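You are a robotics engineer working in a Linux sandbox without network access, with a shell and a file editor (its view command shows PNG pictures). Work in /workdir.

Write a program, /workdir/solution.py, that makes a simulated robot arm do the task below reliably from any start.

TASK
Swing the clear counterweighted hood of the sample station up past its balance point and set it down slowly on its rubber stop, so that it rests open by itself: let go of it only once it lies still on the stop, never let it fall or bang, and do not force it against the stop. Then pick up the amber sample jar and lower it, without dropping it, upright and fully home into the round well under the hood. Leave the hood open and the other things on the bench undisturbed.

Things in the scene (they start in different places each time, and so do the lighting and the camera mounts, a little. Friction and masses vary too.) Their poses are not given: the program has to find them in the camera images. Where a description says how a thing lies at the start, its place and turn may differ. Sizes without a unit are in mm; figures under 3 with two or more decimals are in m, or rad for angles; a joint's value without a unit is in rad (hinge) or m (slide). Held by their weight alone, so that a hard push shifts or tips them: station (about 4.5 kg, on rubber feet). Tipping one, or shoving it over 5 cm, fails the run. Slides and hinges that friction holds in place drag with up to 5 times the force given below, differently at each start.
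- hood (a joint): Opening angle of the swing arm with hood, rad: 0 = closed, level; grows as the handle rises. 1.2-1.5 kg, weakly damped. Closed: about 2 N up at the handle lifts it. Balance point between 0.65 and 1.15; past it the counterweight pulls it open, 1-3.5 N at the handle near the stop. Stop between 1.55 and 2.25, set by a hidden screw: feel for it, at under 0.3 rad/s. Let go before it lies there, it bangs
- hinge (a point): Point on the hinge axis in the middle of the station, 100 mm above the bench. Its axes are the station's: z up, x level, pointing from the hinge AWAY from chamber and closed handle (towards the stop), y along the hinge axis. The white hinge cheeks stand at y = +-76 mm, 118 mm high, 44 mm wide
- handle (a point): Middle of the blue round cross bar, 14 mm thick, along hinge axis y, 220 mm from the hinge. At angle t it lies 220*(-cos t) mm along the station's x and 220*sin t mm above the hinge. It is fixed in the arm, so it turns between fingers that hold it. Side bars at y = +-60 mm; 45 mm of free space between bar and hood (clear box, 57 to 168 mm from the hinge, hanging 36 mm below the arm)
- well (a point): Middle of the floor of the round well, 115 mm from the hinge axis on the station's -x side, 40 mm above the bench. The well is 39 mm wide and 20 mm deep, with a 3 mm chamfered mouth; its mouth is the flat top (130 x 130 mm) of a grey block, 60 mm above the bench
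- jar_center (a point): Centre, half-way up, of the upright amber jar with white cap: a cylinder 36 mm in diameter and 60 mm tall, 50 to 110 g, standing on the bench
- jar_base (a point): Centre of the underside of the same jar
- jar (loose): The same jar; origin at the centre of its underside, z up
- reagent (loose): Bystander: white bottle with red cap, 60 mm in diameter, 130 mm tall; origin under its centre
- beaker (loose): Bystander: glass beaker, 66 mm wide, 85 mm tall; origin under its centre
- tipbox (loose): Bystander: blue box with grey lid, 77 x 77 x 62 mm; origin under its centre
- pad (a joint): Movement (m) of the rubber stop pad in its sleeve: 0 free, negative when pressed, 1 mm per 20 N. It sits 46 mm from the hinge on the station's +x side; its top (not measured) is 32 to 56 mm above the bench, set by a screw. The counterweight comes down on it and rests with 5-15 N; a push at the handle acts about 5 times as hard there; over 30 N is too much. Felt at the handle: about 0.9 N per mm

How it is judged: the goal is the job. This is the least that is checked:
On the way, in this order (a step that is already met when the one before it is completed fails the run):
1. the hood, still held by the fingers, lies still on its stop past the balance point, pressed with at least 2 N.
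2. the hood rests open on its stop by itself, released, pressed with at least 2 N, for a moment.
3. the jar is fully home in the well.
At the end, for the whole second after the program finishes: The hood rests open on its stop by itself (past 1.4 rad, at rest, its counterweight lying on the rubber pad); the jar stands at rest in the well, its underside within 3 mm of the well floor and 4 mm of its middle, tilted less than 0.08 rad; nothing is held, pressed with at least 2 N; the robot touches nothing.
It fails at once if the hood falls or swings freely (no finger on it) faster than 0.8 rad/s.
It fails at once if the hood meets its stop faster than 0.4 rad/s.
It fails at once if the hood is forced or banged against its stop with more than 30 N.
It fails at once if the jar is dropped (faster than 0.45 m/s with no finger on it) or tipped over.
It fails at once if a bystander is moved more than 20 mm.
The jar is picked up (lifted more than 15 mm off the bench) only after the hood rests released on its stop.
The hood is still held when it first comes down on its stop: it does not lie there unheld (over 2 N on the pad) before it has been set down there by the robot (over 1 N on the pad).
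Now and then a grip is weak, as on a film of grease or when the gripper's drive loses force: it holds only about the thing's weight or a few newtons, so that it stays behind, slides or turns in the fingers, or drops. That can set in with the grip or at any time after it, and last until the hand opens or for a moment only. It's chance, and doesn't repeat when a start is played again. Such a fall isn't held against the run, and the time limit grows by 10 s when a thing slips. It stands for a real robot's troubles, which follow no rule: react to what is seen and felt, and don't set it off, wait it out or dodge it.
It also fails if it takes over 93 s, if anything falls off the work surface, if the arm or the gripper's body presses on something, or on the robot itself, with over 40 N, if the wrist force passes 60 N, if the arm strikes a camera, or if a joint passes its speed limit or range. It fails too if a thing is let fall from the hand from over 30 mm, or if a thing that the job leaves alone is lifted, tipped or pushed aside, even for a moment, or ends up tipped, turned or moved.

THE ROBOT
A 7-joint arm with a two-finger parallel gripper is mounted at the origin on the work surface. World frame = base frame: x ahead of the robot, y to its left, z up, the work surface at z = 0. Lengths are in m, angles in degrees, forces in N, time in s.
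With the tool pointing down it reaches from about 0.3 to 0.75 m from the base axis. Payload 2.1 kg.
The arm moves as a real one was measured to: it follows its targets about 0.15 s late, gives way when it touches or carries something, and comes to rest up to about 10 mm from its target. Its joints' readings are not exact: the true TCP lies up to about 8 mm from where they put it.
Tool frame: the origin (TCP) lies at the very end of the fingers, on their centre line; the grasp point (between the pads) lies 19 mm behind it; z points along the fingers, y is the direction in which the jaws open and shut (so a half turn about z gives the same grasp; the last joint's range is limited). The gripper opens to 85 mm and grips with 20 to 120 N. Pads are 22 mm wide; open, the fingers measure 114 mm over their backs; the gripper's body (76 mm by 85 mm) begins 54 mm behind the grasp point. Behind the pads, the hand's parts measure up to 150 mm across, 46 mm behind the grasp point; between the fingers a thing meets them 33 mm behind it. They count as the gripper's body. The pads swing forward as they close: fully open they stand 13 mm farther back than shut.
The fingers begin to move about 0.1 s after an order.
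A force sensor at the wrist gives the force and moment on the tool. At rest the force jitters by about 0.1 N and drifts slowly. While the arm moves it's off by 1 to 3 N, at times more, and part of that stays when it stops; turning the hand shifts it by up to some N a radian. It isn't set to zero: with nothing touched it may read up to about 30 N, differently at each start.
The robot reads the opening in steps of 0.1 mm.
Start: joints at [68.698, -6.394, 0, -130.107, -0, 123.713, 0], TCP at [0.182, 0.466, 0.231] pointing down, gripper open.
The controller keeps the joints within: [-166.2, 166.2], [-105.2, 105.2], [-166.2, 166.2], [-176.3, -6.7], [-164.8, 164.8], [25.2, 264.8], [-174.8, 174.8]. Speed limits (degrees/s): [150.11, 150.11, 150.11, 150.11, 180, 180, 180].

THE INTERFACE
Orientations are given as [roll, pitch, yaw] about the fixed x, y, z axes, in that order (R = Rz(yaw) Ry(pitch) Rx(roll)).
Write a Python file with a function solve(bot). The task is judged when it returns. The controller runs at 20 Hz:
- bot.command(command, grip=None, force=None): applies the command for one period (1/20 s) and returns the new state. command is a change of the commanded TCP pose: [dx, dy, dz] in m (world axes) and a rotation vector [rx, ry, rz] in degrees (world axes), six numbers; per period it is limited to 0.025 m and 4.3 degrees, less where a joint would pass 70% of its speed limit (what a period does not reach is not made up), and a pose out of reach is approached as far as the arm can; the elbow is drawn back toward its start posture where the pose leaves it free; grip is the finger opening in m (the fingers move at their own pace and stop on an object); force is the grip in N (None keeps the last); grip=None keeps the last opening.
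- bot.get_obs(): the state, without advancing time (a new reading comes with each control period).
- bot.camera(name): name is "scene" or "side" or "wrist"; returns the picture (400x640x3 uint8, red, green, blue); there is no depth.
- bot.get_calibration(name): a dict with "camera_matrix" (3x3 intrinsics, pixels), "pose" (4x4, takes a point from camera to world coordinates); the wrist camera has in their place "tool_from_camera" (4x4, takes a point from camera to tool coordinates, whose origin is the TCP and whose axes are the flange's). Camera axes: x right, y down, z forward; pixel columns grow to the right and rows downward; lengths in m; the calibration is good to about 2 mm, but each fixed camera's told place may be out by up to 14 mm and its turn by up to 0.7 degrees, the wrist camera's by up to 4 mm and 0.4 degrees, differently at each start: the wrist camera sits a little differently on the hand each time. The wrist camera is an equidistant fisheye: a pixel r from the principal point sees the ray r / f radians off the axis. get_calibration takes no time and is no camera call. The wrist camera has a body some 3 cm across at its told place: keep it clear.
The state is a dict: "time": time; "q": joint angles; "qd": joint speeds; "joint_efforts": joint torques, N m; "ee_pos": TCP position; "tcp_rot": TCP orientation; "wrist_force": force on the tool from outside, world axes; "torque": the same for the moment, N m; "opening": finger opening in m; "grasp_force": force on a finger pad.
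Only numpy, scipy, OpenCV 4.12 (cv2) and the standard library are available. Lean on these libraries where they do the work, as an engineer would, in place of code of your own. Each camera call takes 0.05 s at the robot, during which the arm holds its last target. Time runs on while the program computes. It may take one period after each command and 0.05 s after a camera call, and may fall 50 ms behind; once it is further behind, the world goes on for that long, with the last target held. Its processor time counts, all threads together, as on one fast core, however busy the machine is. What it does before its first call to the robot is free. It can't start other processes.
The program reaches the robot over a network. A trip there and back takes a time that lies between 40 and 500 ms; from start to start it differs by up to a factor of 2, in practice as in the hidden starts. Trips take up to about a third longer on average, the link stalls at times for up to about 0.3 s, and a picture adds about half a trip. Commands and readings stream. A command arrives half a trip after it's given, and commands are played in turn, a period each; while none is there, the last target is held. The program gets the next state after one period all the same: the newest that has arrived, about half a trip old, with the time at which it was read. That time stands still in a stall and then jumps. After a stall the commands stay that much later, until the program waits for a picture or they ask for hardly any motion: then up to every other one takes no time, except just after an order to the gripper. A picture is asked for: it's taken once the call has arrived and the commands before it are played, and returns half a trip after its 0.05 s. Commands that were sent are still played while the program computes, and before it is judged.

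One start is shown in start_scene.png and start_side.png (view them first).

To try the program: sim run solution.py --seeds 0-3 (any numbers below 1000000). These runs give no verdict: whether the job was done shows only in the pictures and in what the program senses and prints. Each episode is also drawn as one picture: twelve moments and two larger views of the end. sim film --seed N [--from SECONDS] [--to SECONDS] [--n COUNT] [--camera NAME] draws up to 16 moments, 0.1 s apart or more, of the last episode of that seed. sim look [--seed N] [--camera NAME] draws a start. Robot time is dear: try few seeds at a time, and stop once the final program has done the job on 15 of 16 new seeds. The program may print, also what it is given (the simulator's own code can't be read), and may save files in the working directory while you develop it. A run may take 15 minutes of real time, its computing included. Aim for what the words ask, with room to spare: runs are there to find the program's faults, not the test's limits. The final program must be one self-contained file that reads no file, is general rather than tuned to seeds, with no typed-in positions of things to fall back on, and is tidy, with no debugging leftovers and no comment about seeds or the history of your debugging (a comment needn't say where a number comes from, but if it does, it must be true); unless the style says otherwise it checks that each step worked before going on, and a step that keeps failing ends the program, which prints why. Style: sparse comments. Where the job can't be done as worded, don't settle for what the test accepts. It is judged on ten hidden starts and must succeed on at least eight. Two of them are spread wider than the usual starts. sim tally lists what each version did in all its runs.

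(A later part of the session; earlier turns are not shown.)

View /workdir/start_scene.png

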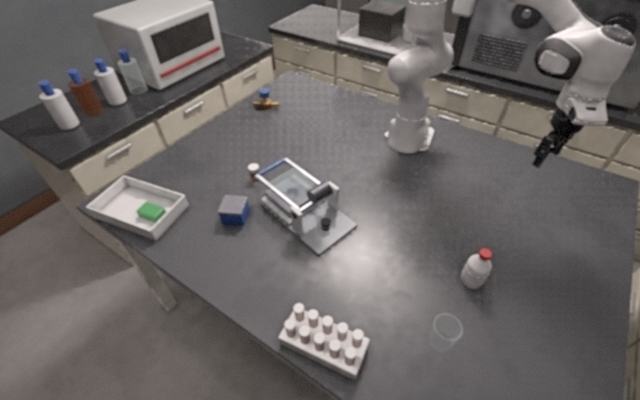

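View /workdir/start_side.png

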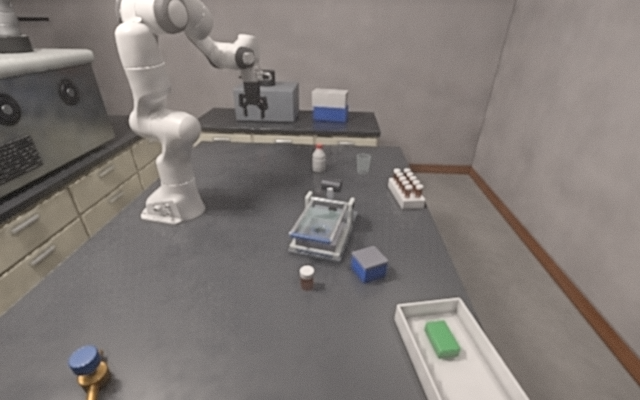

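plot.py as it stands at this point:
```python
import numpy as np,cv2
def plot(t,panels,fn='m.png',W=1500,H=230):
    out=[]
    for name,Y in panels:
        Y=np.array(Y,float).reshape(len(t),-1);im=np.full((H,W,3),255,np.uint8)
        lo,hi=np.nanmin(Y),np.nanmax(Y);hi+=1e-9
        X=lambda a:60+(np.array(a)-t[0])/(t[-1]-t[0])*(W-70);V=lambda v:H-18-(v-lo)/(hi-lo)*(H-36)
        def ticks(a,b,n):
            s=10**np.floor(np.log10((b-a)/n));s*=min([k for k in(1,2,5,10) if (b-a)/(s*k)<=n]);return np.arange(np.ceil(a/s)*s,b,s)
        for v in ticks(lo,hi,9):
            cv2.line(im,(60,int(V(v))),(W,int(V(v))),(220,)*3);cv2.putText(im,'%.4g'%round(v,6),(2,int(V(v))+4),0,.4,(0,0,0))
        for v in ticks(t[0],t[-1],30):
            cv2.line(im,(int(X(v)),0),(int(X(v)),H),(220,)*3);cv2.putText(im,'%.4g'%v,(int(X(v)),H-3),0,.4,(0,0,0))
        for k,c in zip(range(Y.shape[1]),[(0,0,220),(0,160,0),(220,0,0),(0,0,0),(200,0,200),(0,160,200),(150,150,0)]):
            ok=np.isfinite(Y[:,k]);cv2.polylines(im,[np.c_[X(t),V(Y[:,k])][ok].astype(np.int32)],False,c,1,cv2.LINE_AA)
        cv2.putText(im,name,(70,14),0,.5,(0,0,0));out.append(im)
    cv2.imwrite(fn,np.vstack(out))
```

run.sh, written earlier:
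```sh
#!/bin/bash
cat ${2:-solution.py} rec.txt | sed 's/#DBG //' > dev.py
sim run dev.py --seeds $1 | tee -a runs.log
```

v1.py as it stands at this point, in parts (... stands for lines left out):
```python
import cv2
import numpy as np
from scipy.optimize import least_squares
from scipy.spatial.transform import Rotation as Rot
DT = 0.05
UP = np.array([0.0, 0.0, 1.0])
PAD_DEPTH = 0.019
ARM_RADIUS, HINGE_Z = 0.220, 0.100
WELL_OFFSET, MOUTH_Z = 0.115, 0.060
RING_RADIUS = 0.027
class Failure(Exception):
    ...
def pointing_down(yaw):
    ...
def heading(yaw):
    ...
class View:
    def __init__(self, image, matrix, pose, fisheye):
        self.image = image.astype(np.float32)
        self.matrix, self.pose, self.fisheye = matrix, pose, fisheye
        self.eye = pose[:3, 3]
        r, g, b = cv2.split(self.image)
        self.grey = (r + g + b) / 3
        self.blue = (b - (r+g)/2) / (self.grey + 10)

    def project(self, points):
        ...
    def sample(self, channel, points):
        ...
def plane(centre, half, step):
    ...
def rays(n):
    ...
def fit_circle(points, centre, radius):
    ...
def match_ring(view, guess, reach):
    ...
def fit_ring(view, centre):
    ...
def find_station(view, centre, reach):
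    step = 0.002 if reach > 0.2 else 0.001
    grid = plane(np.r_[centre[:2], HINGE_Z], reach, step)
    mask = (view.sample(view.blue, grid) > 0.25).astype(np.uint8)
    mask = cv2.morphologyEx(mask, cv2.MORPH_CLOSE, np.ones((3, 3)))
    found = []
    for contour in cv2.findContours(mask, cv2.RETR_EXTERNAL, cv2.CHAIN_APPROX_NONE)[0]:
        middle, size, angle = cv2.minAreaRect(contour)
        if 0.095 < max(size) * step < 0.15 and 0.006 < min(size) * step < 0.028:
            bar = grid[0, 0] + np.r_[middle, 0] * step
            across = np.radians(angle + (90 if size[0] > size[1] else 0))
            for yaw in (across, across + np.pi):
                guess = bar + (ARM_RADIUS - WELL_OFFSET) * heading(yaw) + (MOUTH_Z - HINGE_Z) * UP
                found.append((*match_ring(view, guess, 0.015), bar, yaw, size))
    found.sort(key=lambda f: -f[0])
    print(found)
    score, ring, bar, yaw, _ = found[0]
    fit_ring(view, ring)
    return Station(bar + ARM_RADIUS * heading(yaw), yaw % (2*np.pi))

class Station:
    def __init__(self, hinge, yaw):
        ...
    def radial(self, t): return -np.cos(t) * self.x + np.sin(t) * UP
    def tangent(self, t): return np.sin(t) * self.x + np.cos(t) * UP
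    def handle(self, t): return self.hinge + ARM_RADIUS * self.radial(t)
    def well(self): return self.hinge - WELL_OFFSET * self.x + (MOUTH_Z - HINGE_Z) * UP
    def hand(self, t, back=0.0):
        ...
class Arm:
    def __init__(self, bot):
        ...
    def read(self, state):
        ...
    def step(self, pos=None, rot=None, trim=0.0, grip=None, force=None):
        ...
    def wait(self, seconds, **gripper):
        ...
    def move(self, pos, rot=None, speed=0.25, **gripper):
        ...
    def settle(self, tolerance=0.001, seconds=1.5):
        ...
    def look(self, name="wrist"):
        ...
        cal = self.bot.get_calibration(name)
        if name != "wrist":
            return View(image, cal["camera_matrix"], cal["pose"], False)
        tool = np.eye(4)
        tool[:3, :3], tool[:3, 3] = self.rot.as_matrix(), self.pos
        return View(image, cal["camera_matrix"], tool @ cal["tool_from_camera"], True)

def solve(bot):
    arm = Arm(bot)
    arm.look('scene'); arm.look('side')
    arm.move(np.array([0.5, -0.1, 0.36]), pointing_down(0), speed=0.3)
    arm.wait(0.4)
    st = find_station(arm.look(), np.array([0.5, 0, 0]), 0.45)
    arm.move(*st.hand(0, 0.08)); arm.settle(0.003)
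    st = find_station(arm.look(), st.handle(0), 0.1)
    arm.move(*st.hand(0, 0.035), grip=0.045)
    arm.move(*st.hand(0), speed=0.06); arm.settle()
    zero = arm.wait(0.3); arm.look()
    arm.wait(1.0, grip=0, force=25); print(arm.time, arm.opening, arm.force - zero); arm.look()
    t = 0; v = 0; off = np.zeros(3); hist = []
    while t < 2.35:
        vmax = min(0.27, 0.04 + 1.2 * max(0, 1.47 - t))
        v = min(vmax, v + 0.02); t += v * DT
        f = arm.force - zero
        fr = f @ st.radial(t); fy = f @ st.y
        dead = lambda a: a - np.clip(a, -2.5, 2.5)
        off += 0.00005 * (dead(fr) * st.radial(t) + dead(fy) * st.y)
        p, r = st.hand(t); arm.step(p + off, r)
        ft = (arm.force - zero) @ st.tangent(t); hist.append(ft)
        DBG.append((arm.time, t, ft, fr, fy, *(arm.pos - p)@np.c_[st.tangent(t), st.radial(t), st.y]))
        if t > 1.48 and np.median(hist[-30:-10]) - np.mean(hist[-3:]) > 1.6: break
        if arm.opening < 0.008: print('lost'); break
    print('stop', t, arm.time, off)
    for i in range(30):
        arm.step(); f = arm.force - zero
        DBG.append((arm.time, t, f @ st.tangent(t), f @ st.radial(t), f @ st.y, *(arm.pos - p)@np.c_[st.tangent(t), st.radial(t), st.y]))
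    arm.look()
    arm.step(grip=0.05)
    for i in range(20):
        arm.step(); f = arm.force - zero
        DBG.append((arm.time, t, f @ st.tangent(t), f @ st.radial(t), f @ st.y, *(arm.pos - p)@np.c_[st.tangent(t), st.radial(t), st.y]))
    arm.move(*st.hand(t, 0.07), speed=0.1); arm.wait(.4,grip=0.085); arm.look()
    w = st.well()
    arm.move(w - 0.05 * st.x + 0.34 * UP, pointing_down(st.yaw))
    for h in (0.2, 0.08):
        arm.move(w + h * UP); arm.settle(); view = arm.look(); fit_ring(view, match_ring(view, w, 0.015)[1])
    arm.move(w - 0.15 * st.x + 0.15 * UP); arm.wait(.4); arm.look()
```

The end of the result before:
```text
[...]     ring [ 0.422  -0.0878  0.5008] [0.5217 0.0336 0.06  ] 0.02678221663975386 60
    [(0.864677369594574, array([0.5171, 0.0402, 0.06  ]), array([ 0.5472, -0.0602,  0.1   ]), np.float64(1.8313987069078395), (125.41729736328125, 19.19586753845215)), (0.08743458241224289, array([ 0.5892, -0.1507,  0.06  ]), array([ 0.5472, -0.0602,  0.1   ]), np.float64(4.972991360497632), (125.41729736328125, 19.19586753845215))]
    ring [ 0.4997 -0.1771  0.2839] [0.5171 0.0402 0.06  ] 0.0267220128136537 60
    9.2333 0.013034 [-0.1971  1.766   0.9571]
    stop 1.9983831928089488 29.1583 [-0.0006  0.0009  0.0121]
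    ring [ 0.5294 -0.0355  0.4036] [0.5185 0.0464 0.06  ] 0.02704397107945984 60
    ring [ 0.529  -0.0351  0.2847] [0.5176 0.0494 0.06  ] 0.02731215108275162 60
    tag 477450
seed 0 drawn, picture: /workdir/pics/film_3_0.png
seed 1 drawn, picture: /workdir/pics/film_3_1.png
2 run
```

```bash
cd /workdir; cat > an.py <<'E'
import pickle,sys,numpy as np,cv2
from plot import plot
P=[];ims=[]
for k,tag in enumerate(sys.argv[1:]):
    D=pickle.load(open(f'd/{tag}.pkl','rb'));a=np.array(D['dbg'])
    plot(a[:,0],[('t',a[:,1]),('F t r y',a[:,2:5]),('err t r y',a[:,5:8]*1000)],'m.png',H=260);P.append(cv2.imread('m.png'))
    ims+=[s[1] for s in D['shots'] if s[0]=='wrist']
cv2.imwrite('m.png',np.vstack(P))
while len(ims)%3: ims.append(ims[0]*0)
cv2.imwrite('m2.png',np.vstack([np.hstack(ims[i:i+3]) for i in range(0,len(ims),3)])[...,::-1])
E
python3 an.py 852015 477450
```

View /workdir/m.png

View /workdir/m2.png

View /workdir/pics/film_3_0.png

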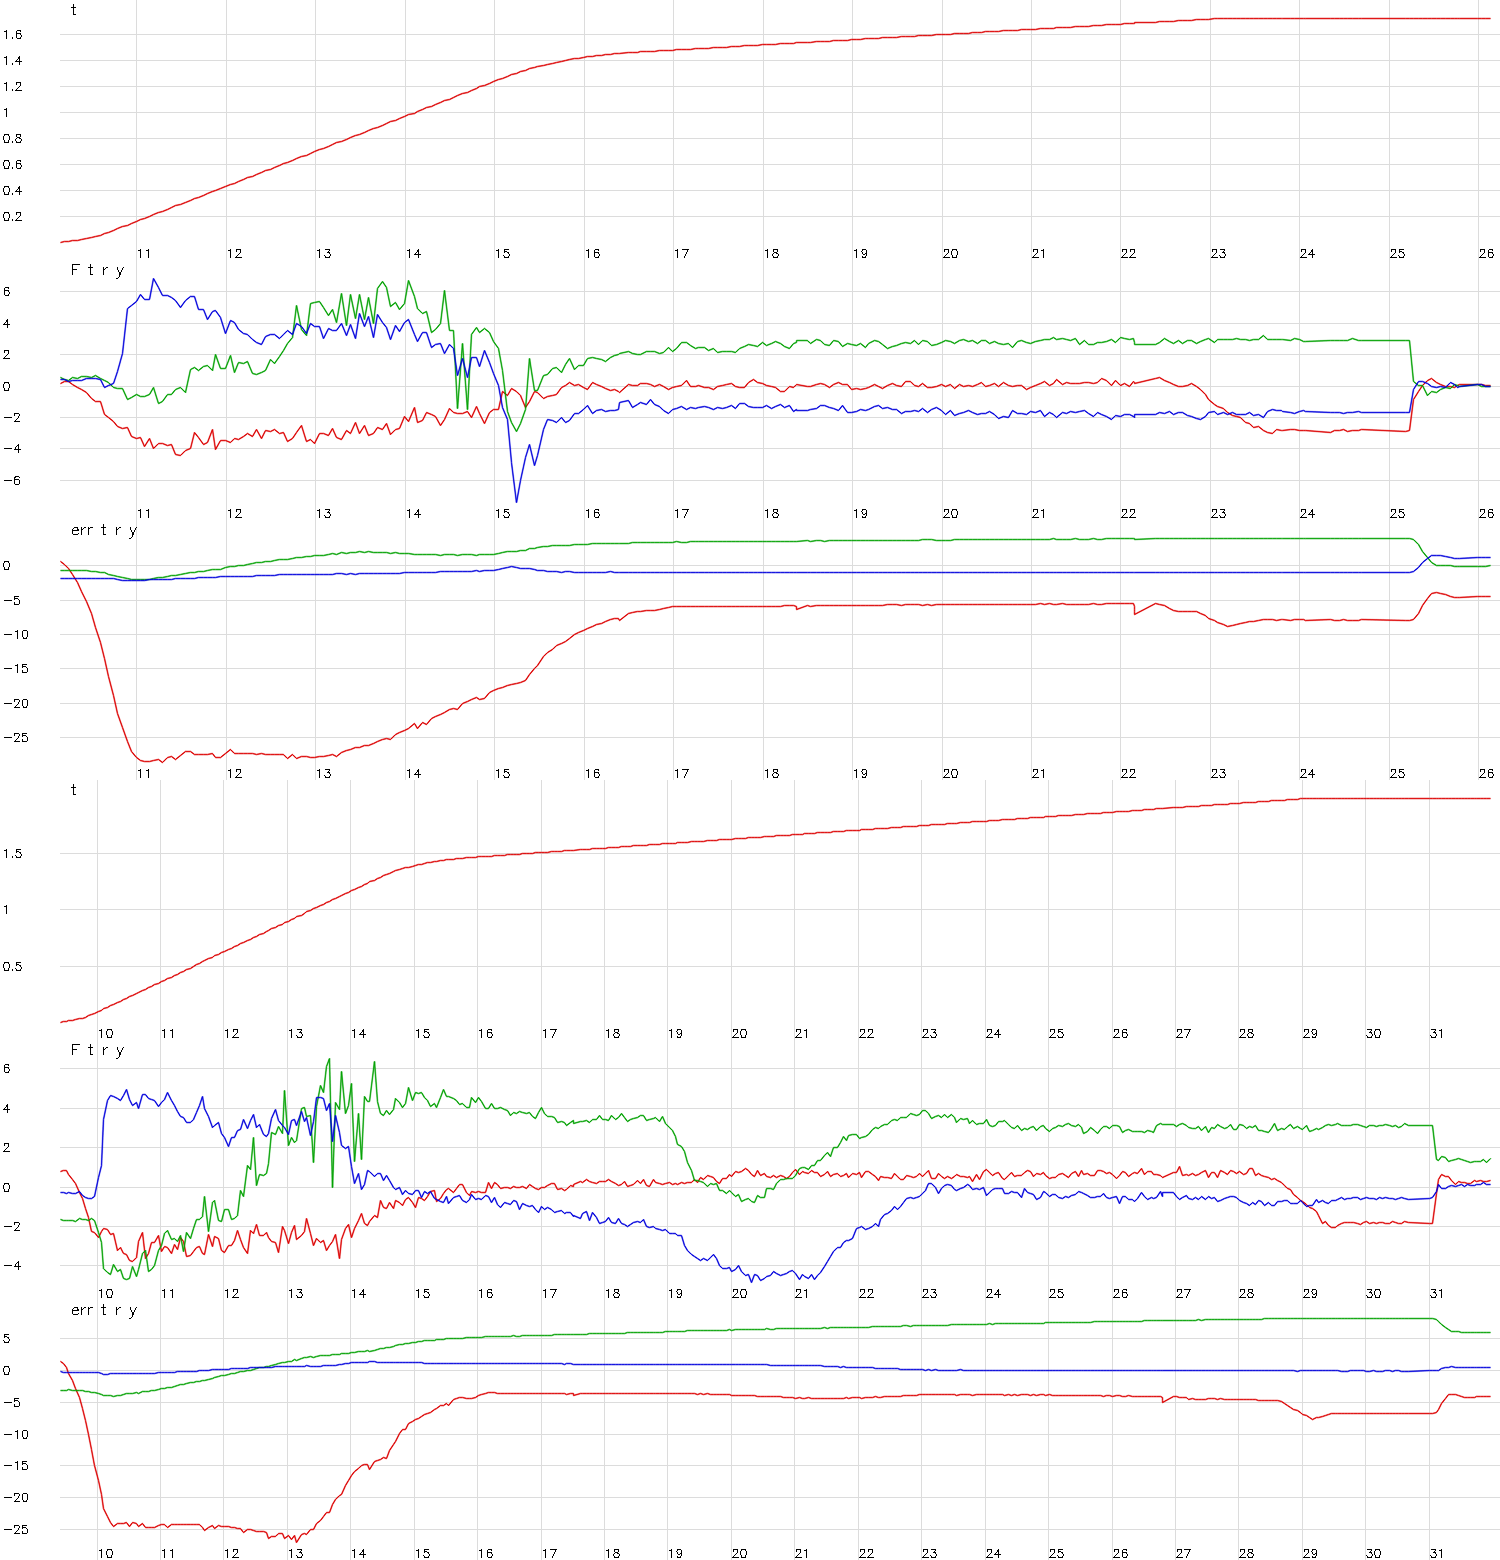

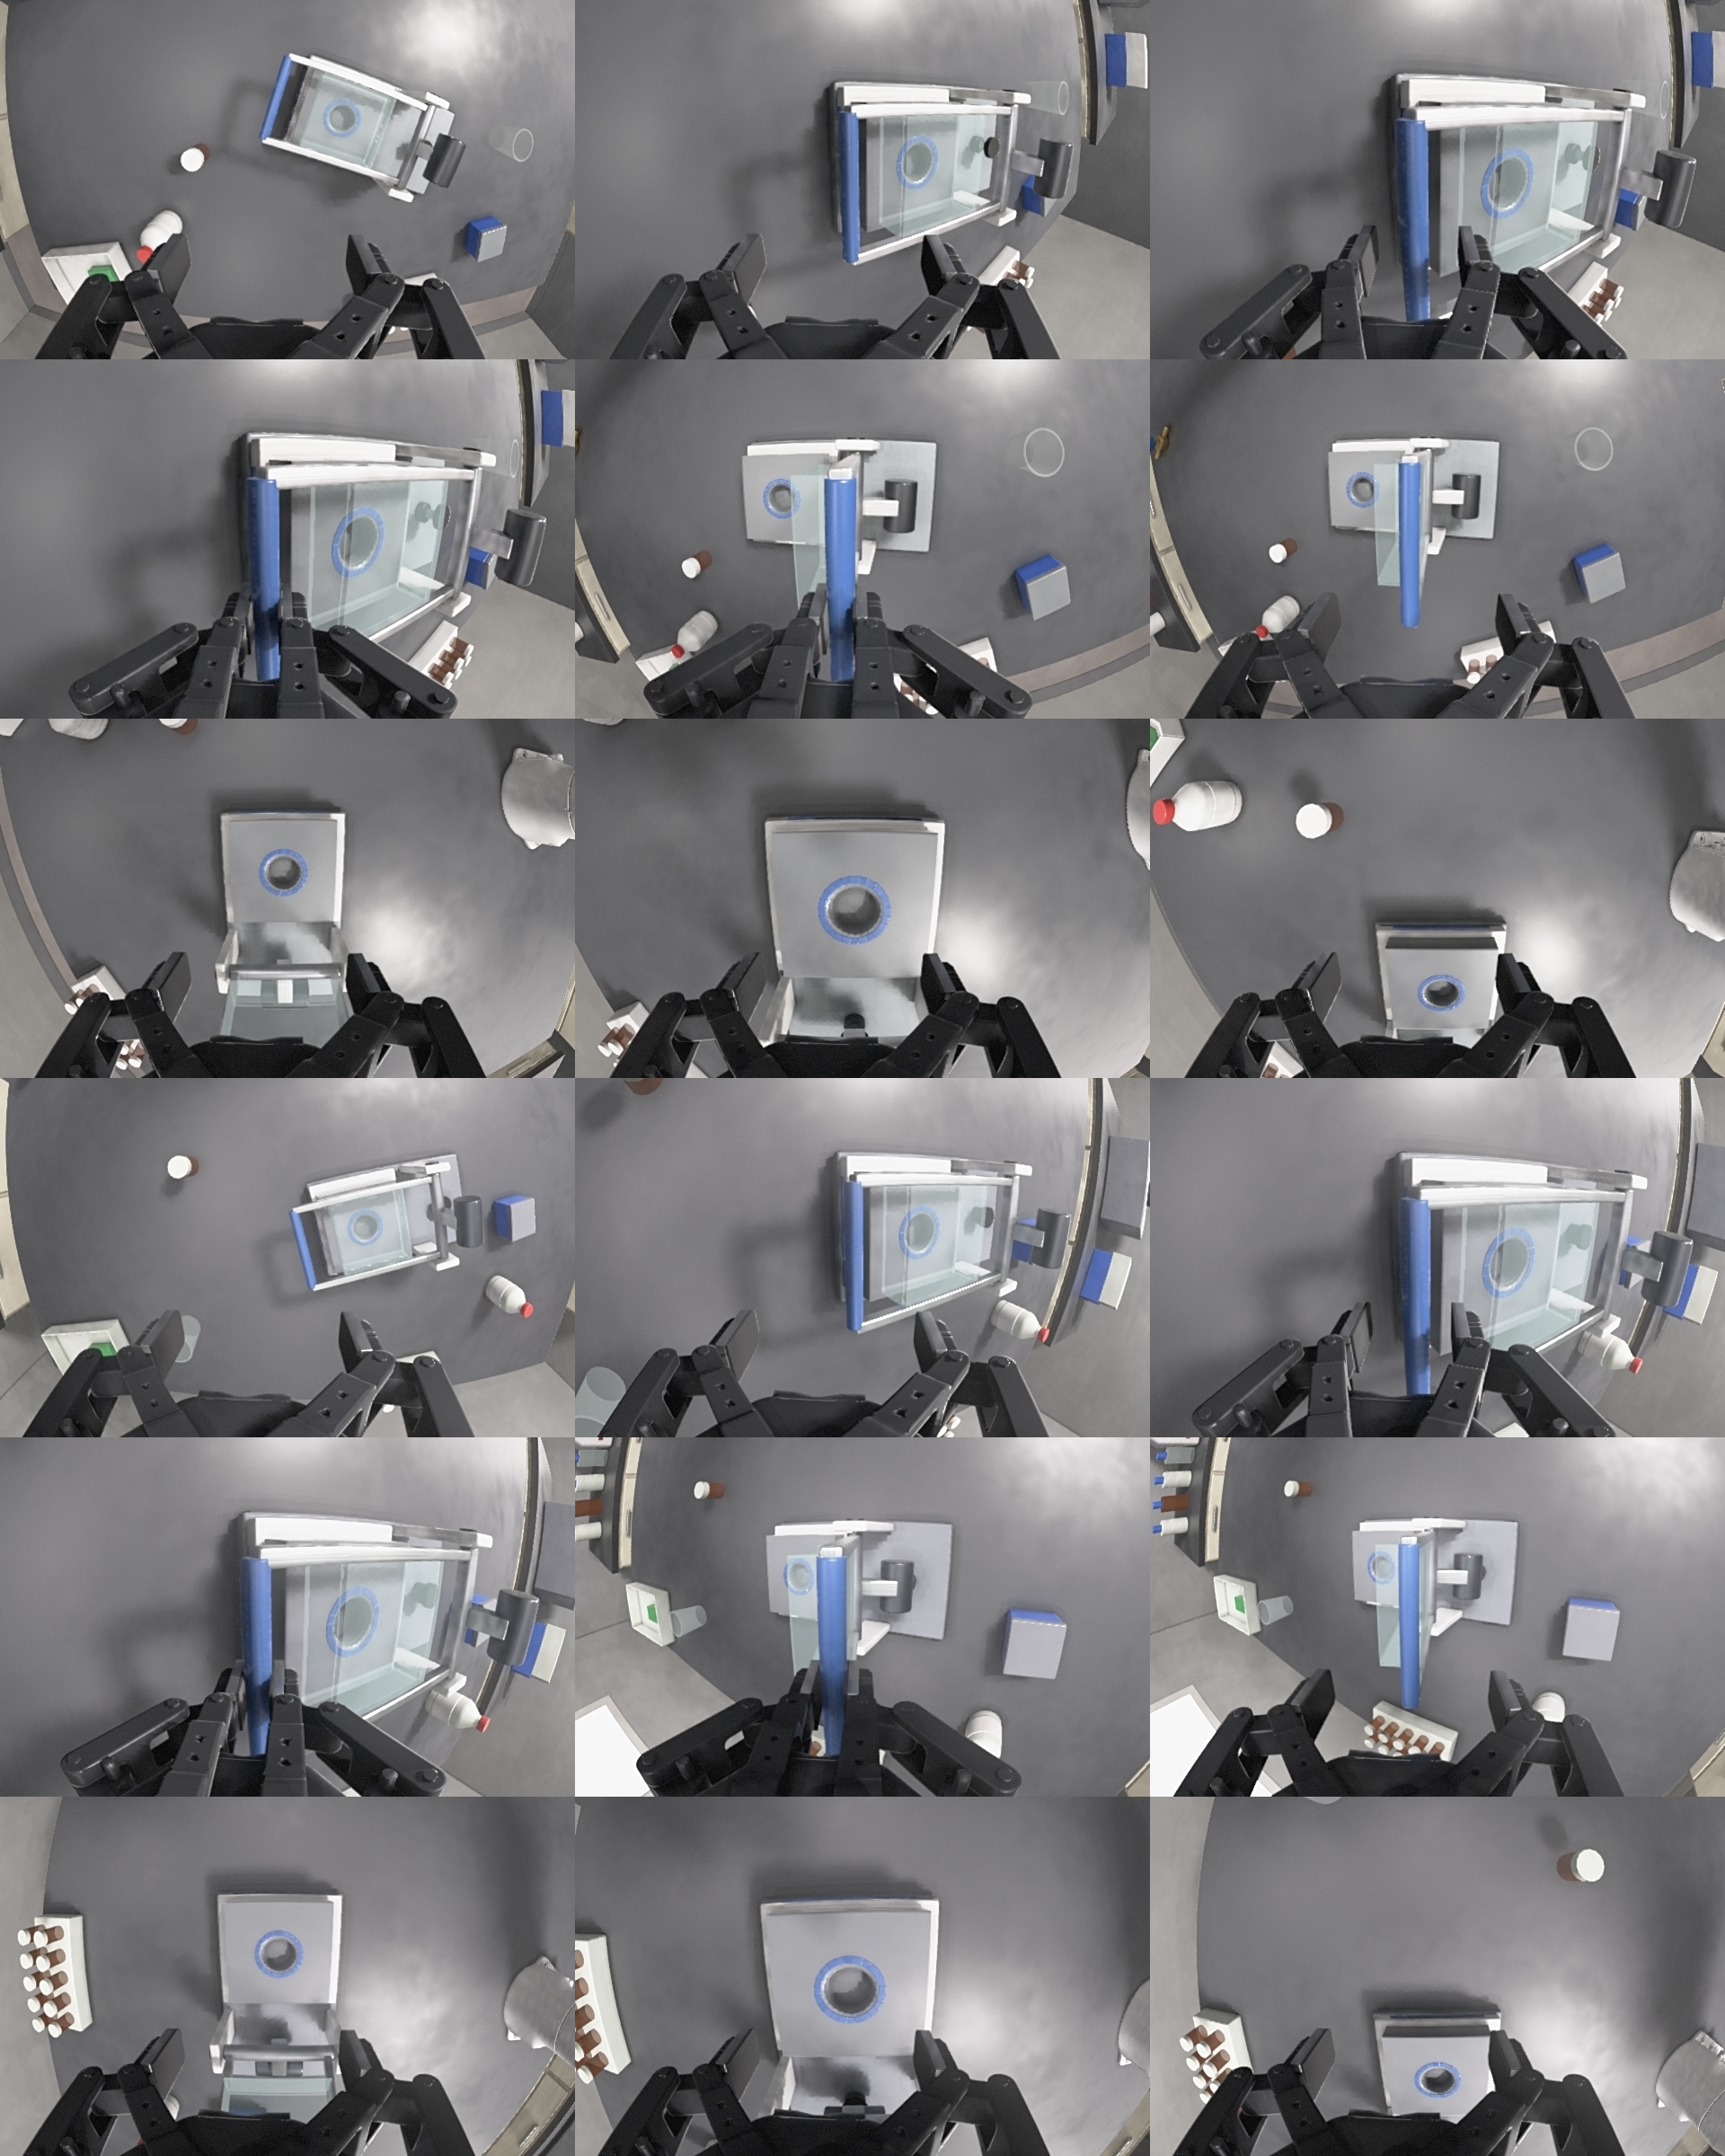

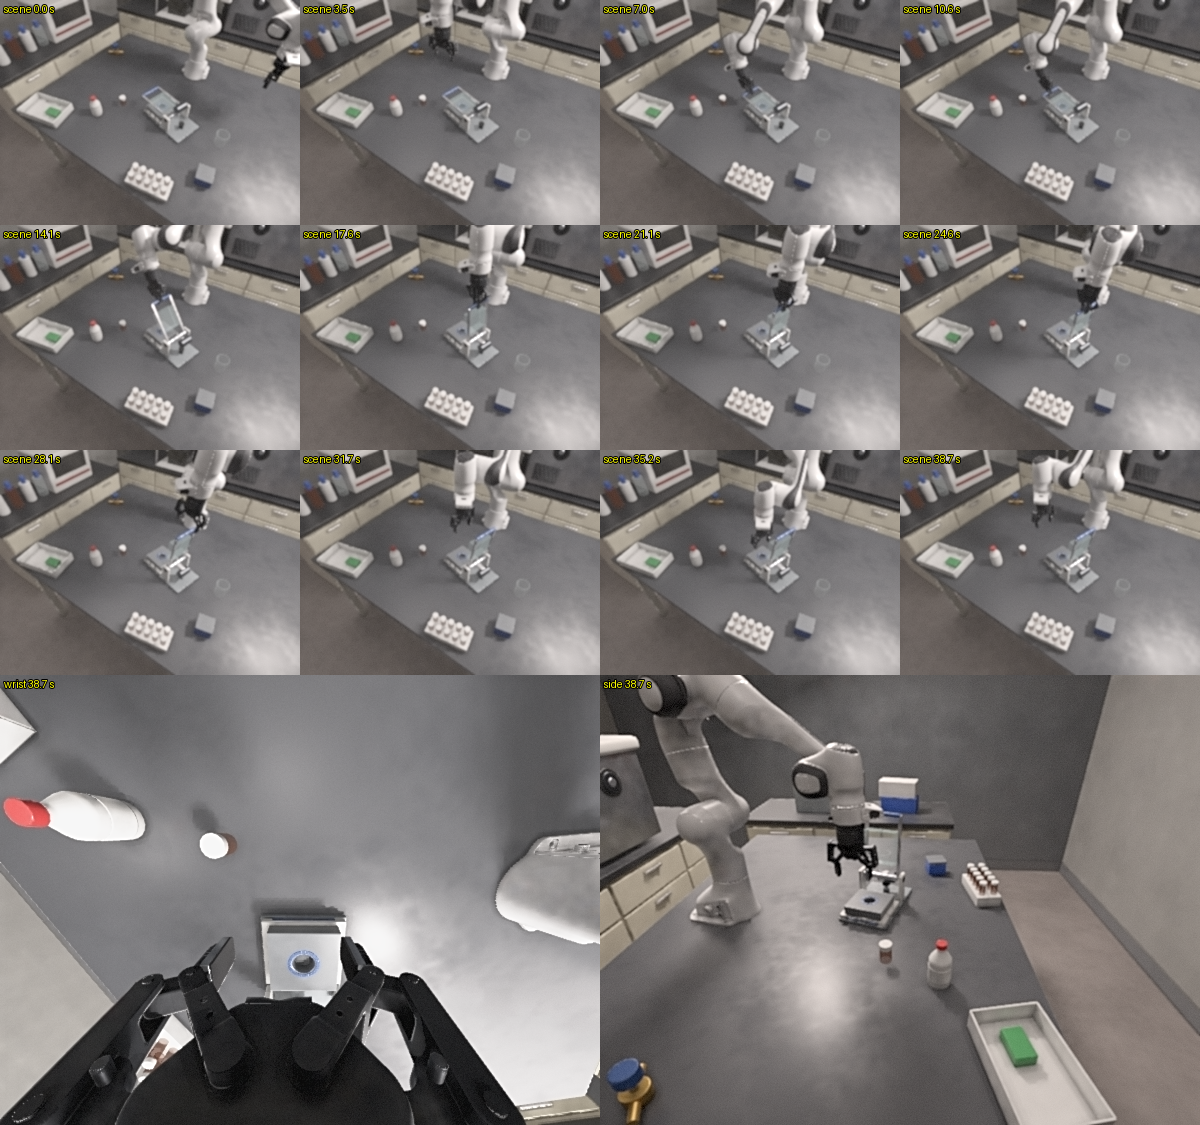

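```bash
cd /workdir; cat > off.py <<'E'
import pickle,numpy as np,cv2
from scipy.spatial.transform import Rotation as Rot
np.set_printoptions(precision=4,suppress=True,linewidth=170)
def load(tag): return pickle.load(open(f'd/{tag}.pkl','rb'))
def views(D,View):
    out=[]
    for n,im,s in D['shots']:
        c=D['cal'][n]
        if n=='wrist':
            T=np.eye(4);T[:3,:3]=Rot.from_euler('xyz',s['tcp_rot'],degrees=True).as_matrix();T[:3,3]=s['ee_pos']
            v=View(im,c['camera_matrix'],T@c['tool_from_camera'],True)
        else: v=View(im,c['camera_matrix'],c['pose'],False)
        v.s=s;v.name=n;out.append(v)
    return out
E
cat > t2.py <<'E'
from off import *
from v1 import *
from plot import plot
P=[]
for tag,w,j in(('852015',[.47,0,.06],[.538,-.245,.06]),('477450',[.52,.04,.06],None)):
    D=load(tag);V=views(D,View)[2:]
    print(D['cal']['wrist'])
    for k,v in enumerate(V):
        print(k,v.s['time'],v.s['ee_pos'],v.s['tcp_rot'],np.abs(v.s['qd']).max())
        sc,g=match_ring(v,np.array(w),.02);fit_ring(v,g)
        G=plane(np.array([.5,-.25,.06]),.15,.001);m=(v.sample(v.grey,G)>190).astype(np.uint8)
        for c in cv2.findContours(m,0,1)[0]:
            if 700<cv2.contourArea(c)<2000:
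                r=cv2.minAreaRect(c);print('   jar',G[0,0,:2]+np.array(r[0])*.001,r[1])
    L=D['log'];t=np.array([l[2]['time'] for l in L]);F=np.array([l[2]['wrist_force'] for l in L]);M=np.array([l[2]['torque'] for l in L])
    R=Rot.from_euler('xyz',[l[2]['tcp_rot'] for l in L],degrees=True);a=np.array(D['dbg'])
    i0=np.searchsorted(t,a[0,0])-24;F-=F[i0-3:i0].mean(0);M-=M[i0-3:i0].mean(0)
    s=(t>a[0,0]-1)&(t<a[-1,0]);Ft=R.inv().apply(F)[s];Mt=R.inv().apply(M)[s]
    print('lever from My,Fx',np.polyfit(Ft[:,0],Mt[:,1],1))
    plot(t[s],[('Ftool',Ft),('Mtool',Mt)]);P.append(cv2.imread('m.png'))
cv2.imwrite('m.png',np.vstack(P))
E
python3 t2.py
```

View /workdir/m.png

```text
{'camera_matrix': array([[316.5741,   0.    , 317.6751],
       [  0.    , 316.5741, 199.1942],
       [  0.    ,   0.    ,   1.    ]]), 'tool_from_camera': array([[ 0.0004,  0.9523,  0.3053, -0.0766],
       [-1.    ,  0.0004, -0.    , -0.0103],
       [-0.0002, -0.3053,  0.9523, -0.1438],
       [ 0.    ,  0.    ,  0.    ,  1.    ]])}
0 3.15 [ 0.5011 -0.1009  0.3586] [179.0926  -1.0663  -0.365 ] 9.405048173154876
ring [ 0.422  -0.0878  0.5007] [ 0.4717 -0.0073  0.06  ] 0.026801018336298683 60
   jar [ 0.538 -0.252] (40.0, 38.0)
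1 5.3583 [ 0.4287 -0.1368  0.1554] [-150.2632    0.3765  -17.4805] 7.7776799100249425
ring [ 0.3378 -0.1736  0.2858] [ 0.4691 -0.0044  0.06  ] 0.02679546981213583 60
2 8.875 [ 0.4439 -0.0958  0.0872] [-149.7933   -0.3134  -17.2261] 2.521154820276193
ring [ 0.3513 -0.1334  0.2163] [ 0.4702 -0.0014  0.06  ] 0.0270950021894963 60
3 10.0917 [ 0.4439 -0.0963  0.087 ] [-149.7434   -0.3899  -17.3361] 1.7253145776733332
ring [ 0.3511 -0.1339  0.2159] [ 0.4702 -0.0014  0.06  ] 0.0270888348346142 60
4 25.075 [0.5124 0.1303 0.3066] [171.5689  -1.6316 -16.2999] 0.6902117927878765
ring [0.4438 0.1829 0.4451] [ 0.4707 -0.0098  0.06  ] 0.027073449041832714 60
   jar [ 0.5371 -0.2538] (36.366188049316406, 53.44248962402344)
5 27.6 [0.5202 0.1445 0.3654] [171.1366  -1.5292 -16.0178] 0.7933847379278058
ring [0.452  0.1977 0.5038] [ 0.471  -0.0111  0.06  ] 0.026904117368900964 60
   jar [ 0.5371 -0.2552] (36.865413665771484, 52.3876953125)
6 32.8 [ 0.4736 -0.0027  0.2614] [179.4522  -0.0435  72.0352] 1.4518600495488596
ring [ 0.4388 -0.0721  0.4051] [0.4692 0.0002 0.06  ] 0.027074431297649196 60
7 35.6667 [ 0.4711 -0.0037  0.1391] [-179.9925   -0.0218   73.3629] 0.9536615775918436
ring [ 0.4393 -0.0742  0.2829] [0.4686 0.0041 0.06  ] 0.027371421259754173 60
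8 37.3417 [ 0.4389 -0.1429  0.204 ] [178.8544  -1.6637  72.7519] 1.9649312445102913
ring [ 0.4024 -0.2161  0.3453] [0.4696 0.0031 0.06  ] 0.026827615334830333 60
   jar [ 0.5384 -0.2419] (36.98129653930664, 40.58384704589844)
   jar [ 0.6355 -0.308 ] (40.0, 29.0)
lever from My,Fx [0.271  0.0315]
{'camera_matrix': array([[316.5741,   0.    , 317.6751],
       [  0.    , 316.5741, 199.1942],
       [  0.    ,   0.    ,   1.    ]]), 'tool_from_camera': array([[ 0.0004,  0.9523,  0.3053, -0.0766],
       [-1.    ,  0.0004, -0.    , -0.0103],
       [-0.0002, -0.3053,  0.9523, -0.1438],
       [ 0.    ,  0.    ,  0.    ,  1.    ]])}
0 3.1417 [ 0.5011 -0.1009  0.3587] [179.0928  -1.0718  -0.3682] 9.152846496305765
ring [ 0.422  -0.0878  0.5008] [0.5217 0.0336 0.06  ] 0.026782068512813704 60
   jar [ 0.4179 -0.2663] (36.224300384521484, 40.69643783569336)
1 5.3917 [ 0.5597 -0.0966  0.1553] [-149.7399   -0.5395   14.0869] 7.331545480153189
ring [ 0.4997 -0.1771  0.2839] [0.5171 0.0402 0.06  ] 0.026721919858117813 60
2 8.225 [ 0.5455 -0.0527  0.0855] [-150.2216   -0.2787   15.371 ] 2.096166020339657
ring [ 0.4876 -0.1334  0.2151] [0.5177 0.04   0.06  ] 0.026681393413503965 60
3 9.3667 [ 0.5446 -0.0495  0.0879] [-149.8373   -0.2365   15.3086] 1.3349075593772475
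ring [ 0.4869 -0.131   0.2171] [0.5177 0.0397 0.06  ] 0.026666843152037684 60
4 30.9083 [0.4695 0.2315 0.296 ] [155.5893  -0.9209  15.3911] 0.9613201671444366
ring [0.3754 0.2769 0.4214] [0.5263 0.0335 0.06  ] 0.027260433513528092 53
   jar [ 0.4235 -0.2585] (55.0, 35.0)
5 33.2083 [0.4648 0.2576 0.3449] [154.5662  -1.2526  15.8455] 0.6185168830920342
ring [0.3691 0.3043 0.4686] [0.5269 0.0329 0.06  ] 0.02715528661593894 58
   jar [ 0.4235 -0.26  ] (52.0, 35.0)
6 37.5 [0.5204 0.0412 0.2598] [179.7058   0.0335 104.9592] 3.2195542979726643
ring [ 0.5294 -0.0355  0.4036] [0.5185 0.0464 0.06  ] 0.027043789605102626 60
7 38.9083 [0.5205 0.0413 0.1407] [-179.9187    0.1433  103.9011] 2.153683586268179
ring [ 0.529  -0.0351  0.2847] [0.5176 0.0494 0.06  ] 0.027312078173811406 60
8 40.625 [ 0.562  -0.1026  0.2116] [178.1671   0.7277 103.2896] 2.7421985650100447
ring [ 0.5647 -0.1788  0.3559] [0.5183 0.0495 0.06  ] 0.026803265931892944 60
   jar [ 0.4159 -0.254 ] (35.73373031616211, 36.04996109008789)
lever from My,Fx [0.2837 0.0408]
```

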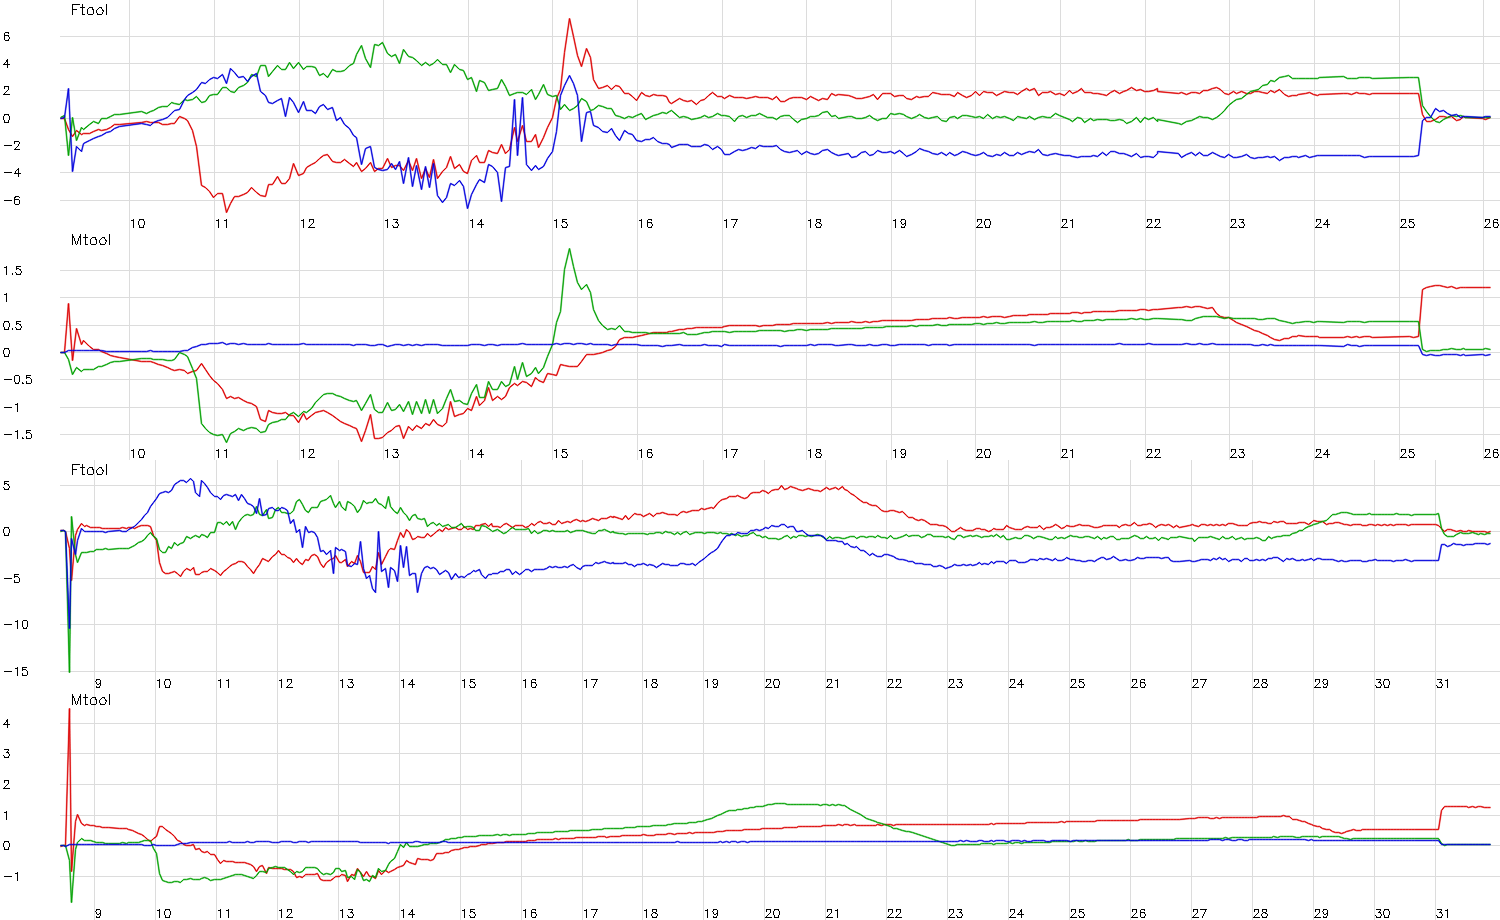

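```bash
cd /workdir; python3 - <<'E'
s=open('v1.py').read()
s=s[:s.index('def solve(bot)')]
s=s.replace("        self.blue = (b - (r+g)/2) / (self.grey + 10)\n","        self.blue = (b - (r+g)/2) / (self.grey + 10)\n        self.red = (r - (g+b)/2) / (self.grey + 10)\n")
s=s.replace("    print(found)\n","")
s+='''
def find_jar(views, centre, reach):
    step = 0.002
    grid = plane(np.r_[centre[:2], 0.06], reach, step)
    r = np.linalg.norm(plane(np.zeros(3), 0.026, step), axis=2)
    disc = (r < 0.018).astype(np.float32)
    found = []
    for view in views:
        score = cv2.matchTemplate(view.sample(view.grey, grid), disc, cv2.TM_CCOEFF_NORMED)
        for _ in range(8):
            _, best, _, (col, row) = cv2.minMaxLoc(score)
            cv2.circle(score, (col, row), 12, 0, -1)
            cap = grid[row + 13, col + 13]
            amber = 0
            for v in views:
                to = (v.eye - cap) * [1, 1, 0]; a = np.arctan2(to[1], to[0]) + np.linspace(-0.9, 0.9, 7)
                pts = cap + 0.018 * np.c_[np.cos(a), np.sin(a), 0 * a] - np.array([.025, .035, .045])[:, None, None] * UP
                red = v.sample(v.red, pts)
                amber = max(amber, np.mean((red > 0.2) & (red < 1.0)))
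            found.append((best * amber, best, amber, cap))
    found.sort(key=lambda f: -f[0]); print(found[:4])
    return found[0][3]

def solve(bot):
    arm = Arm(bot)
    arm.move(np.array([0.5, -0.1, 0.36]), pointing_down(0), speed=0.3)
    arm.wait(0.4)
    v0 = arm.look()
    st = find_station(v0, np.array([0.5, 0, 0]), 0.45)
    arm.move(*st.hand(0, 0.08)); arm.settle(0.003)
    st = find_station(arm.look(), st.handle(0), 0.1)
    arm.move(*st.hand(0, 0.035), grip=0.045)
    arm.move(*st.hand(0), speed=0.06); arm.settle(0.002)
    zero = arm.wait(0.2)
    for g in np.arange(0.04, 0.008, -0.002): arm.step(grip=g, force=25)
    arm.wait(0.4, grip=0); print(arm.time, arm.opening, arm.force - zero); arm.look()
    t = 0; v = 0; off = np.zeros(3); hist = []
    while t < 2.35:
        vmax = min(0.27, 0.045 + 1.2 * max(0, 1.45 - t))
        v = min(vmax, v + 0.02); t += v * DT
        f = arm.force - zero
        fr = f @ st.radial(t); fy = f @ st.y
        dead = lambda a: a - np.clip(a, -2.5, 2.5)
        off += 0.00005 * (dead(fr) * st.radial(t) + dead(fy) * st.y)
        p, r = st.hand(t); arm.step(p + off, r)
        ft = (arm.force - zero) @ st.tangent(t); hist.append(ft)
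        DBG.append((arm.time, t, ft, fr, fy, *(arm.pos - p)@np.c_[st.tangent(t), st.radial(t), st.y]))
        if t > 1.48 and np.median(hist[-30:-10]) - np.mean(hist[-3:]) > 1.5: break
        if arm.opening < 0.008: print('lost'); return
    print('stop', t, arm.time, off)
    for i in range(20):
        arm.step(); f = arm.force - zero
        DBG.append((arm.time, t, f @ st.tangent(t), f @ st.radial(t), f @ st.y, *(arm.pos - p)@np.c_[st.tangent(t), st.radial(t), st.y]))
    arm.look()
    arm.step(grip=0.05)
    for i in range(12):
        arm.step(); f = arm.force - zero
        DBG.append((arm.time, t, f @ st.tangent(t), f @ st.radial(t), f @ st.y, *(arm.pos - p)@np.c_[st.tangent(t), st.radial(t), st.y]))
    arm.move(*st.hand(t, 0.07), speed=0.1); arm.wait(.3,grip=0.085); v1 = arm.look()
    cap = find_jar([v0, v1], np.array([0.5, 0, 0]), 0.45)
    w = st.well()
    rot = pointing_down(st.yaw)
    arm.move(w + 0.33 * UP, pointing_down(st.yaw-0.8))
    arm.move(cap + 0.14 * UP + 0.077*st.x, rot); arm.wait(.3); v2 = arm.look()
    cap = find_jar([v2, v0, v1], cap, 0.06)
    arm.move(cap + 0.04 * UP); arm.settle(0.002);  cap = find_jar([arm.look()], cap, 0.06)
    arm.move(cap - 0.03 * UP, speed=0.08, grip=0.065); arm.settle(0.0015); arm.look()
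    arm.wait(0.8, grip=0, force=50); print(arm.opening, arm.state['grasp_force']); arm.look()
    z0 = arm.pos[2]
    arm.move(arm.goal + 0.02 * UP); arm.wait(.3); arm.look()
    arm.move(arm.goal + 0.08 * UP)
    arm.move(w + 0.07 * UP); arm.wait(.3); view = arm.look(); sc, g = match_ring(view, w, 0.02); print(sc); w = fit_ring(view, g)
    arm.move(w + (z0 + 0.01) * UP); arm.settle(); view = arm.look(); w = fit_ring(view, w)
    arm.move(w + (z0 + 0.01) * UP); arm.settle(); zero = arm.wait(.3); arm.look()
    while arm.pos[2] > z0 + 0.034:
        arm.step(arm.goal - 0.0006 * UP); f = arm.force - zero
        if f[2] > 7: break
    print('seat', arm.pos[2] - z0, arm.wait(.4) - zero, arm.time); arm.look()
    arm.wait(.6, grip=0.06); arm.move(arm.goal + 0.07 * UP); arm.wait(.3); arm.look()
'''
open('v2.py','w').write(s)
E
./run.sh 2-4 v2.py
```

```text
seed 2: ran (50.0 s)
  peaks (forces smoothed over 0.04 s; joint_speed as a share of its limit): {'wrist_N': 9.8, 'joint_speed': 0.45}
  printed:
    ring [ 0.422  -0.0878  0.5007] [ 0.621  -0.0256  0.06  ] 0.026822050309755777 60
    ring [ 0.4975 -0.1985  0.2831] [ 0.6172 -0.0182  0.06  ] 0.02683740480446883 59
    8.9417 0.013034 [0.2534 0.3025 0.3323]
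    stop 1.8285970802457596 23.9167 [-0.0059 -0.001   0.0082]
    [(np.float64(0.8458803381238664), 0.8881743550300598, np.float64(0.9523809523809523), array([ 0.402, -0.224,  0.06 ])), (np.float64(0.7681329846382141), 0.7681329846382141, np.float64(1.0), array([ 0.4  , -0.222,  0.06 ])), (np.float64(0.15138478506179082), 0.6358160972595215, np.float64(0.23809523809523808), array([0.9 , 0.08, 0.06])), (0.0, 0.6501666307449341, 0, array([0.598, 0.384, 0.06 ]))]
    [(np.float64(0.9062727860042027), 0.9515864253044128, np.float64(0.9523809523809523), array([ 0.4  , -0.218,  0.06 ])), (np.float64(0.8458803381238664), 0.8881743550300598, np.float64(0.9523809523809523), array([ 0.402, -0.224,  0.06 ])), (np.float64(0.7681329846382141), 0.7681329846382141, np.float64(1.0), array([ 0.4  , -0.222,  0.06 ])), (np.float64(0.12204504013061523), 0.3661351203918457, np.float64(0.3333333333333333), array([ 0.404, -0.198,  0.06 ]))]
    [(np.float64(0.7560820238930838), 0.8820956945419312, np.float64(0.8571428571428571), array([ 0.402, -0.216,  0.06 ])), (np.float64(0.008171385242825463), 0.04289977252483368, np.float64(0.19047619047619047), array([ 0.378, -0.214,  0.06 ])), (0.0, 0.14047643542289734, 0, array([ 0.366, -0.252,  0.06 ])), (0.0, 0.11842793971300125, 0, array([ 0.37 , -0.184,  0.06 ]))]
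    0.034846 50.37572041153908
    0.7216684222221375
    ring [ 0.5895 -0.0955  0.268 ] [ 0.6141 -0.0132  0.06  ] 0.027475982811083786 47
    ring [ 0.587  -0.0849  0.2445] [ 0.6144 -0.0119  0.06  ] 0.027553178875096104 39
    seat 0.06130486914555815 [-1.7297 -0.2322 10.084 ] 46.7333
    tag 526490
seed 3: ran (55.93 s, 0.06 s of it while the program computed)
  peaks (forces smoothed over 0.04 s; joint_speed as a share of its limit): {'wrist_N': 8.0, 'joint_speed': 0.48}
  printed:
    ring [ 0.4221 -0.0877  0.5007] [0.5931 0.0333 0.06  ] 0.026684297006130085 52
    ring [ 0.5225 -0.1671  0.2837] [0.5856 0.0394 0.06  ] 0.026637048421458746 60
    9.2833 0.013034 [0.5063 1.3975 0.2953]
    stop 2.1143470802457704 30.6583 [-0.0045 -0.0004  0.0109]
    [(np.float64(0.8233005404472351), 0.8233005404472351, np.float64(1.0), array([ 0.568, -0.41 ,  0.06 ])), (np.float64(0.774850070476532), 0.774850070476532, np.float64(1.0), array([ 0.568, -0.42 ,  0.06 ])), (np.float64(0.5855510575430733), 0.683142900466919, np.float64(0.8571428571428571), array([0.53 , 0.382, 0.06 ])), (np.float64(0.1475702580951509), 0.7747438549995422, np.float64(0.19047619047619047), array([0.916, 0.1  , 0.06 ]))]
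    [(np.float64(0.8233005404472351), 0.8233005404472351, np.float64(1.0), array([ 0.568, -0.41 ,  0.06 ])), (np.float64(0.7748498916625977), 0.7748498916625977, np.float64(1.0), array([ 0.568, -0.42 ,  0.06 ])), (np.float64(0.635520339012146), 0.953280508518219, np.float64(0.6666666666666666), array([ 0.568, -0.392,  0.06 ])), (np.float64(0.3570921562966846), 0.5768411755561829, np.float64(0.6190476190476191), array([ 0.568, -0.39 ,  0.06 ]))]
    [(np.float64(0.5653840729168483), 0.9133127331733704, np.float64(0.6190476190476191), array([ 0.568, -0.388,  0.06 ])), (np.float64(0.010344633743876503), 0.05430932715535164, np.float64(0.19047619047619047), array([ 0.544, -0.39 ,  0.06 ])), (np.float64(0.00021495262626558542), 0.001504668383859098, np.float64(0.14285714285714285), array([ 0.592, -0.392,  0.06 ])), (0.0, 0.19018708169460297, 0, array([ 0.578, -0.442,  0.06 ]))]
    0.034846 49.819985032081604
    0.6894877552986145
    ring [ 0.5857 -0.0418  0.2695] [0.5875 0.0445 0.06  ] 0.027676512079025058 43
    ring [ 0.5814 -0.0324  0.2441] [0.5875 0.0467 0.06  ] 0.02801256771671743 37
    seat 0.05887018953220852 [-1.2524  0.1129  8.6339] 52.6833
    tag 709180
seed 4: ran (51.54 s, 0.16 s of it while the program computed)
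  peaks (forces smoothed over 0.04 s; joint_speed as a share of its limit): {'wrist_N': 10.46, 'joint_speed': 0.62}
  printed:
    ring [ 0.422  -0.0879  0.5008] [0.621  0.0653 0.06  ] 0.026415452572838255 57
    ring [ 0.497  -0.1061  0.2855] [0.6164 0.0719 0.06  ] 0.02646546721820349 60
    9.9417 0.013034 [ 1.0275  1.1628 -0.0701]
    stop 1.83759708024576 25.1667 [-0.0008 -0.0001  0.0038]
    [(np.float64(0.7533692178272066), 0.7910376787185669, np.float64(0.9523809523809523), array([ 0.486, -0.404,  0.06 ])), (np.float64(0.7383376331556412), 0.8160573840141296, np.float64(0.9047619047619048), array([ 0.494, -0.402,  0.06 ])), (0.0, 0.6144883632659912, 0, array([0.71 , 0.208, 0.06 ])), (0.0, 0.5622355341911316, 0, array([0.666, 0.334, 0.06 ]))]
    [(np.float64(0.7533692178272066), 0.7910376787185669, np.float64(0.9523809523809523), array([ 0.486, -0.404,  0.06 ])), (np.float64(0.7383377949396769), 0.816057562828064, np.float64(0.9047619047619048), array([ 0.494, -0.402,  0.06 ])), (np.float64(0.48651018880662467), 0.9287921786308289, np.float64(0.5238095238095238), array([ 0.496, -0.39 ,  0.06 ])), (np.float64(0.17893486363547187), 0.4175146818161011, np.float64(0.42857142857142855), array([ 0.488, -0.38 ,  0.06 ]))]
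    [(np.float64(0.3883662394114903), 0.8155691027641296, np.float64(0.47619047619047616), array([ 0.494, -0.39 ,  0.06 ])), (np.float64(0.0028474880825905572), 0.0597972497344017, np.float64(0.047619047619047616), array([ 0.472, -0.4  ,  0.06 ])), (np.float64(0.0005760652767050834), 0.006048685405403376, np.float64(0.09523809523809523), array([ 0.476, -0.374,  0.06 ])), (0.0, 0.2577126622200012, 0, array([ 0.502, -0.438,  0.06 ]))]
    0.034846 50.016977190971375
    0.6877883076667786
    ring [0.5831 0.0001 0.2758] [0.6186 0.0748 0.06  ] 0.02706346795502521 46
    ring [0.5889 0.0039 0.2433] [0.6182 0.0772 0.06  ] 0.027240352189230373 37
    seat 0.06027666360626033 [-1.7585 -0.2046 10.3244] 48.0583
    tag 380830
seed 2 drawn, picture: /workdir/pics/film_6_2.png
seed 3 drawn, picture: /workdir/pics/film_6_3.png
seed 4 drawn, picture: /workdir/pics/film_6_4.png
3 run
```

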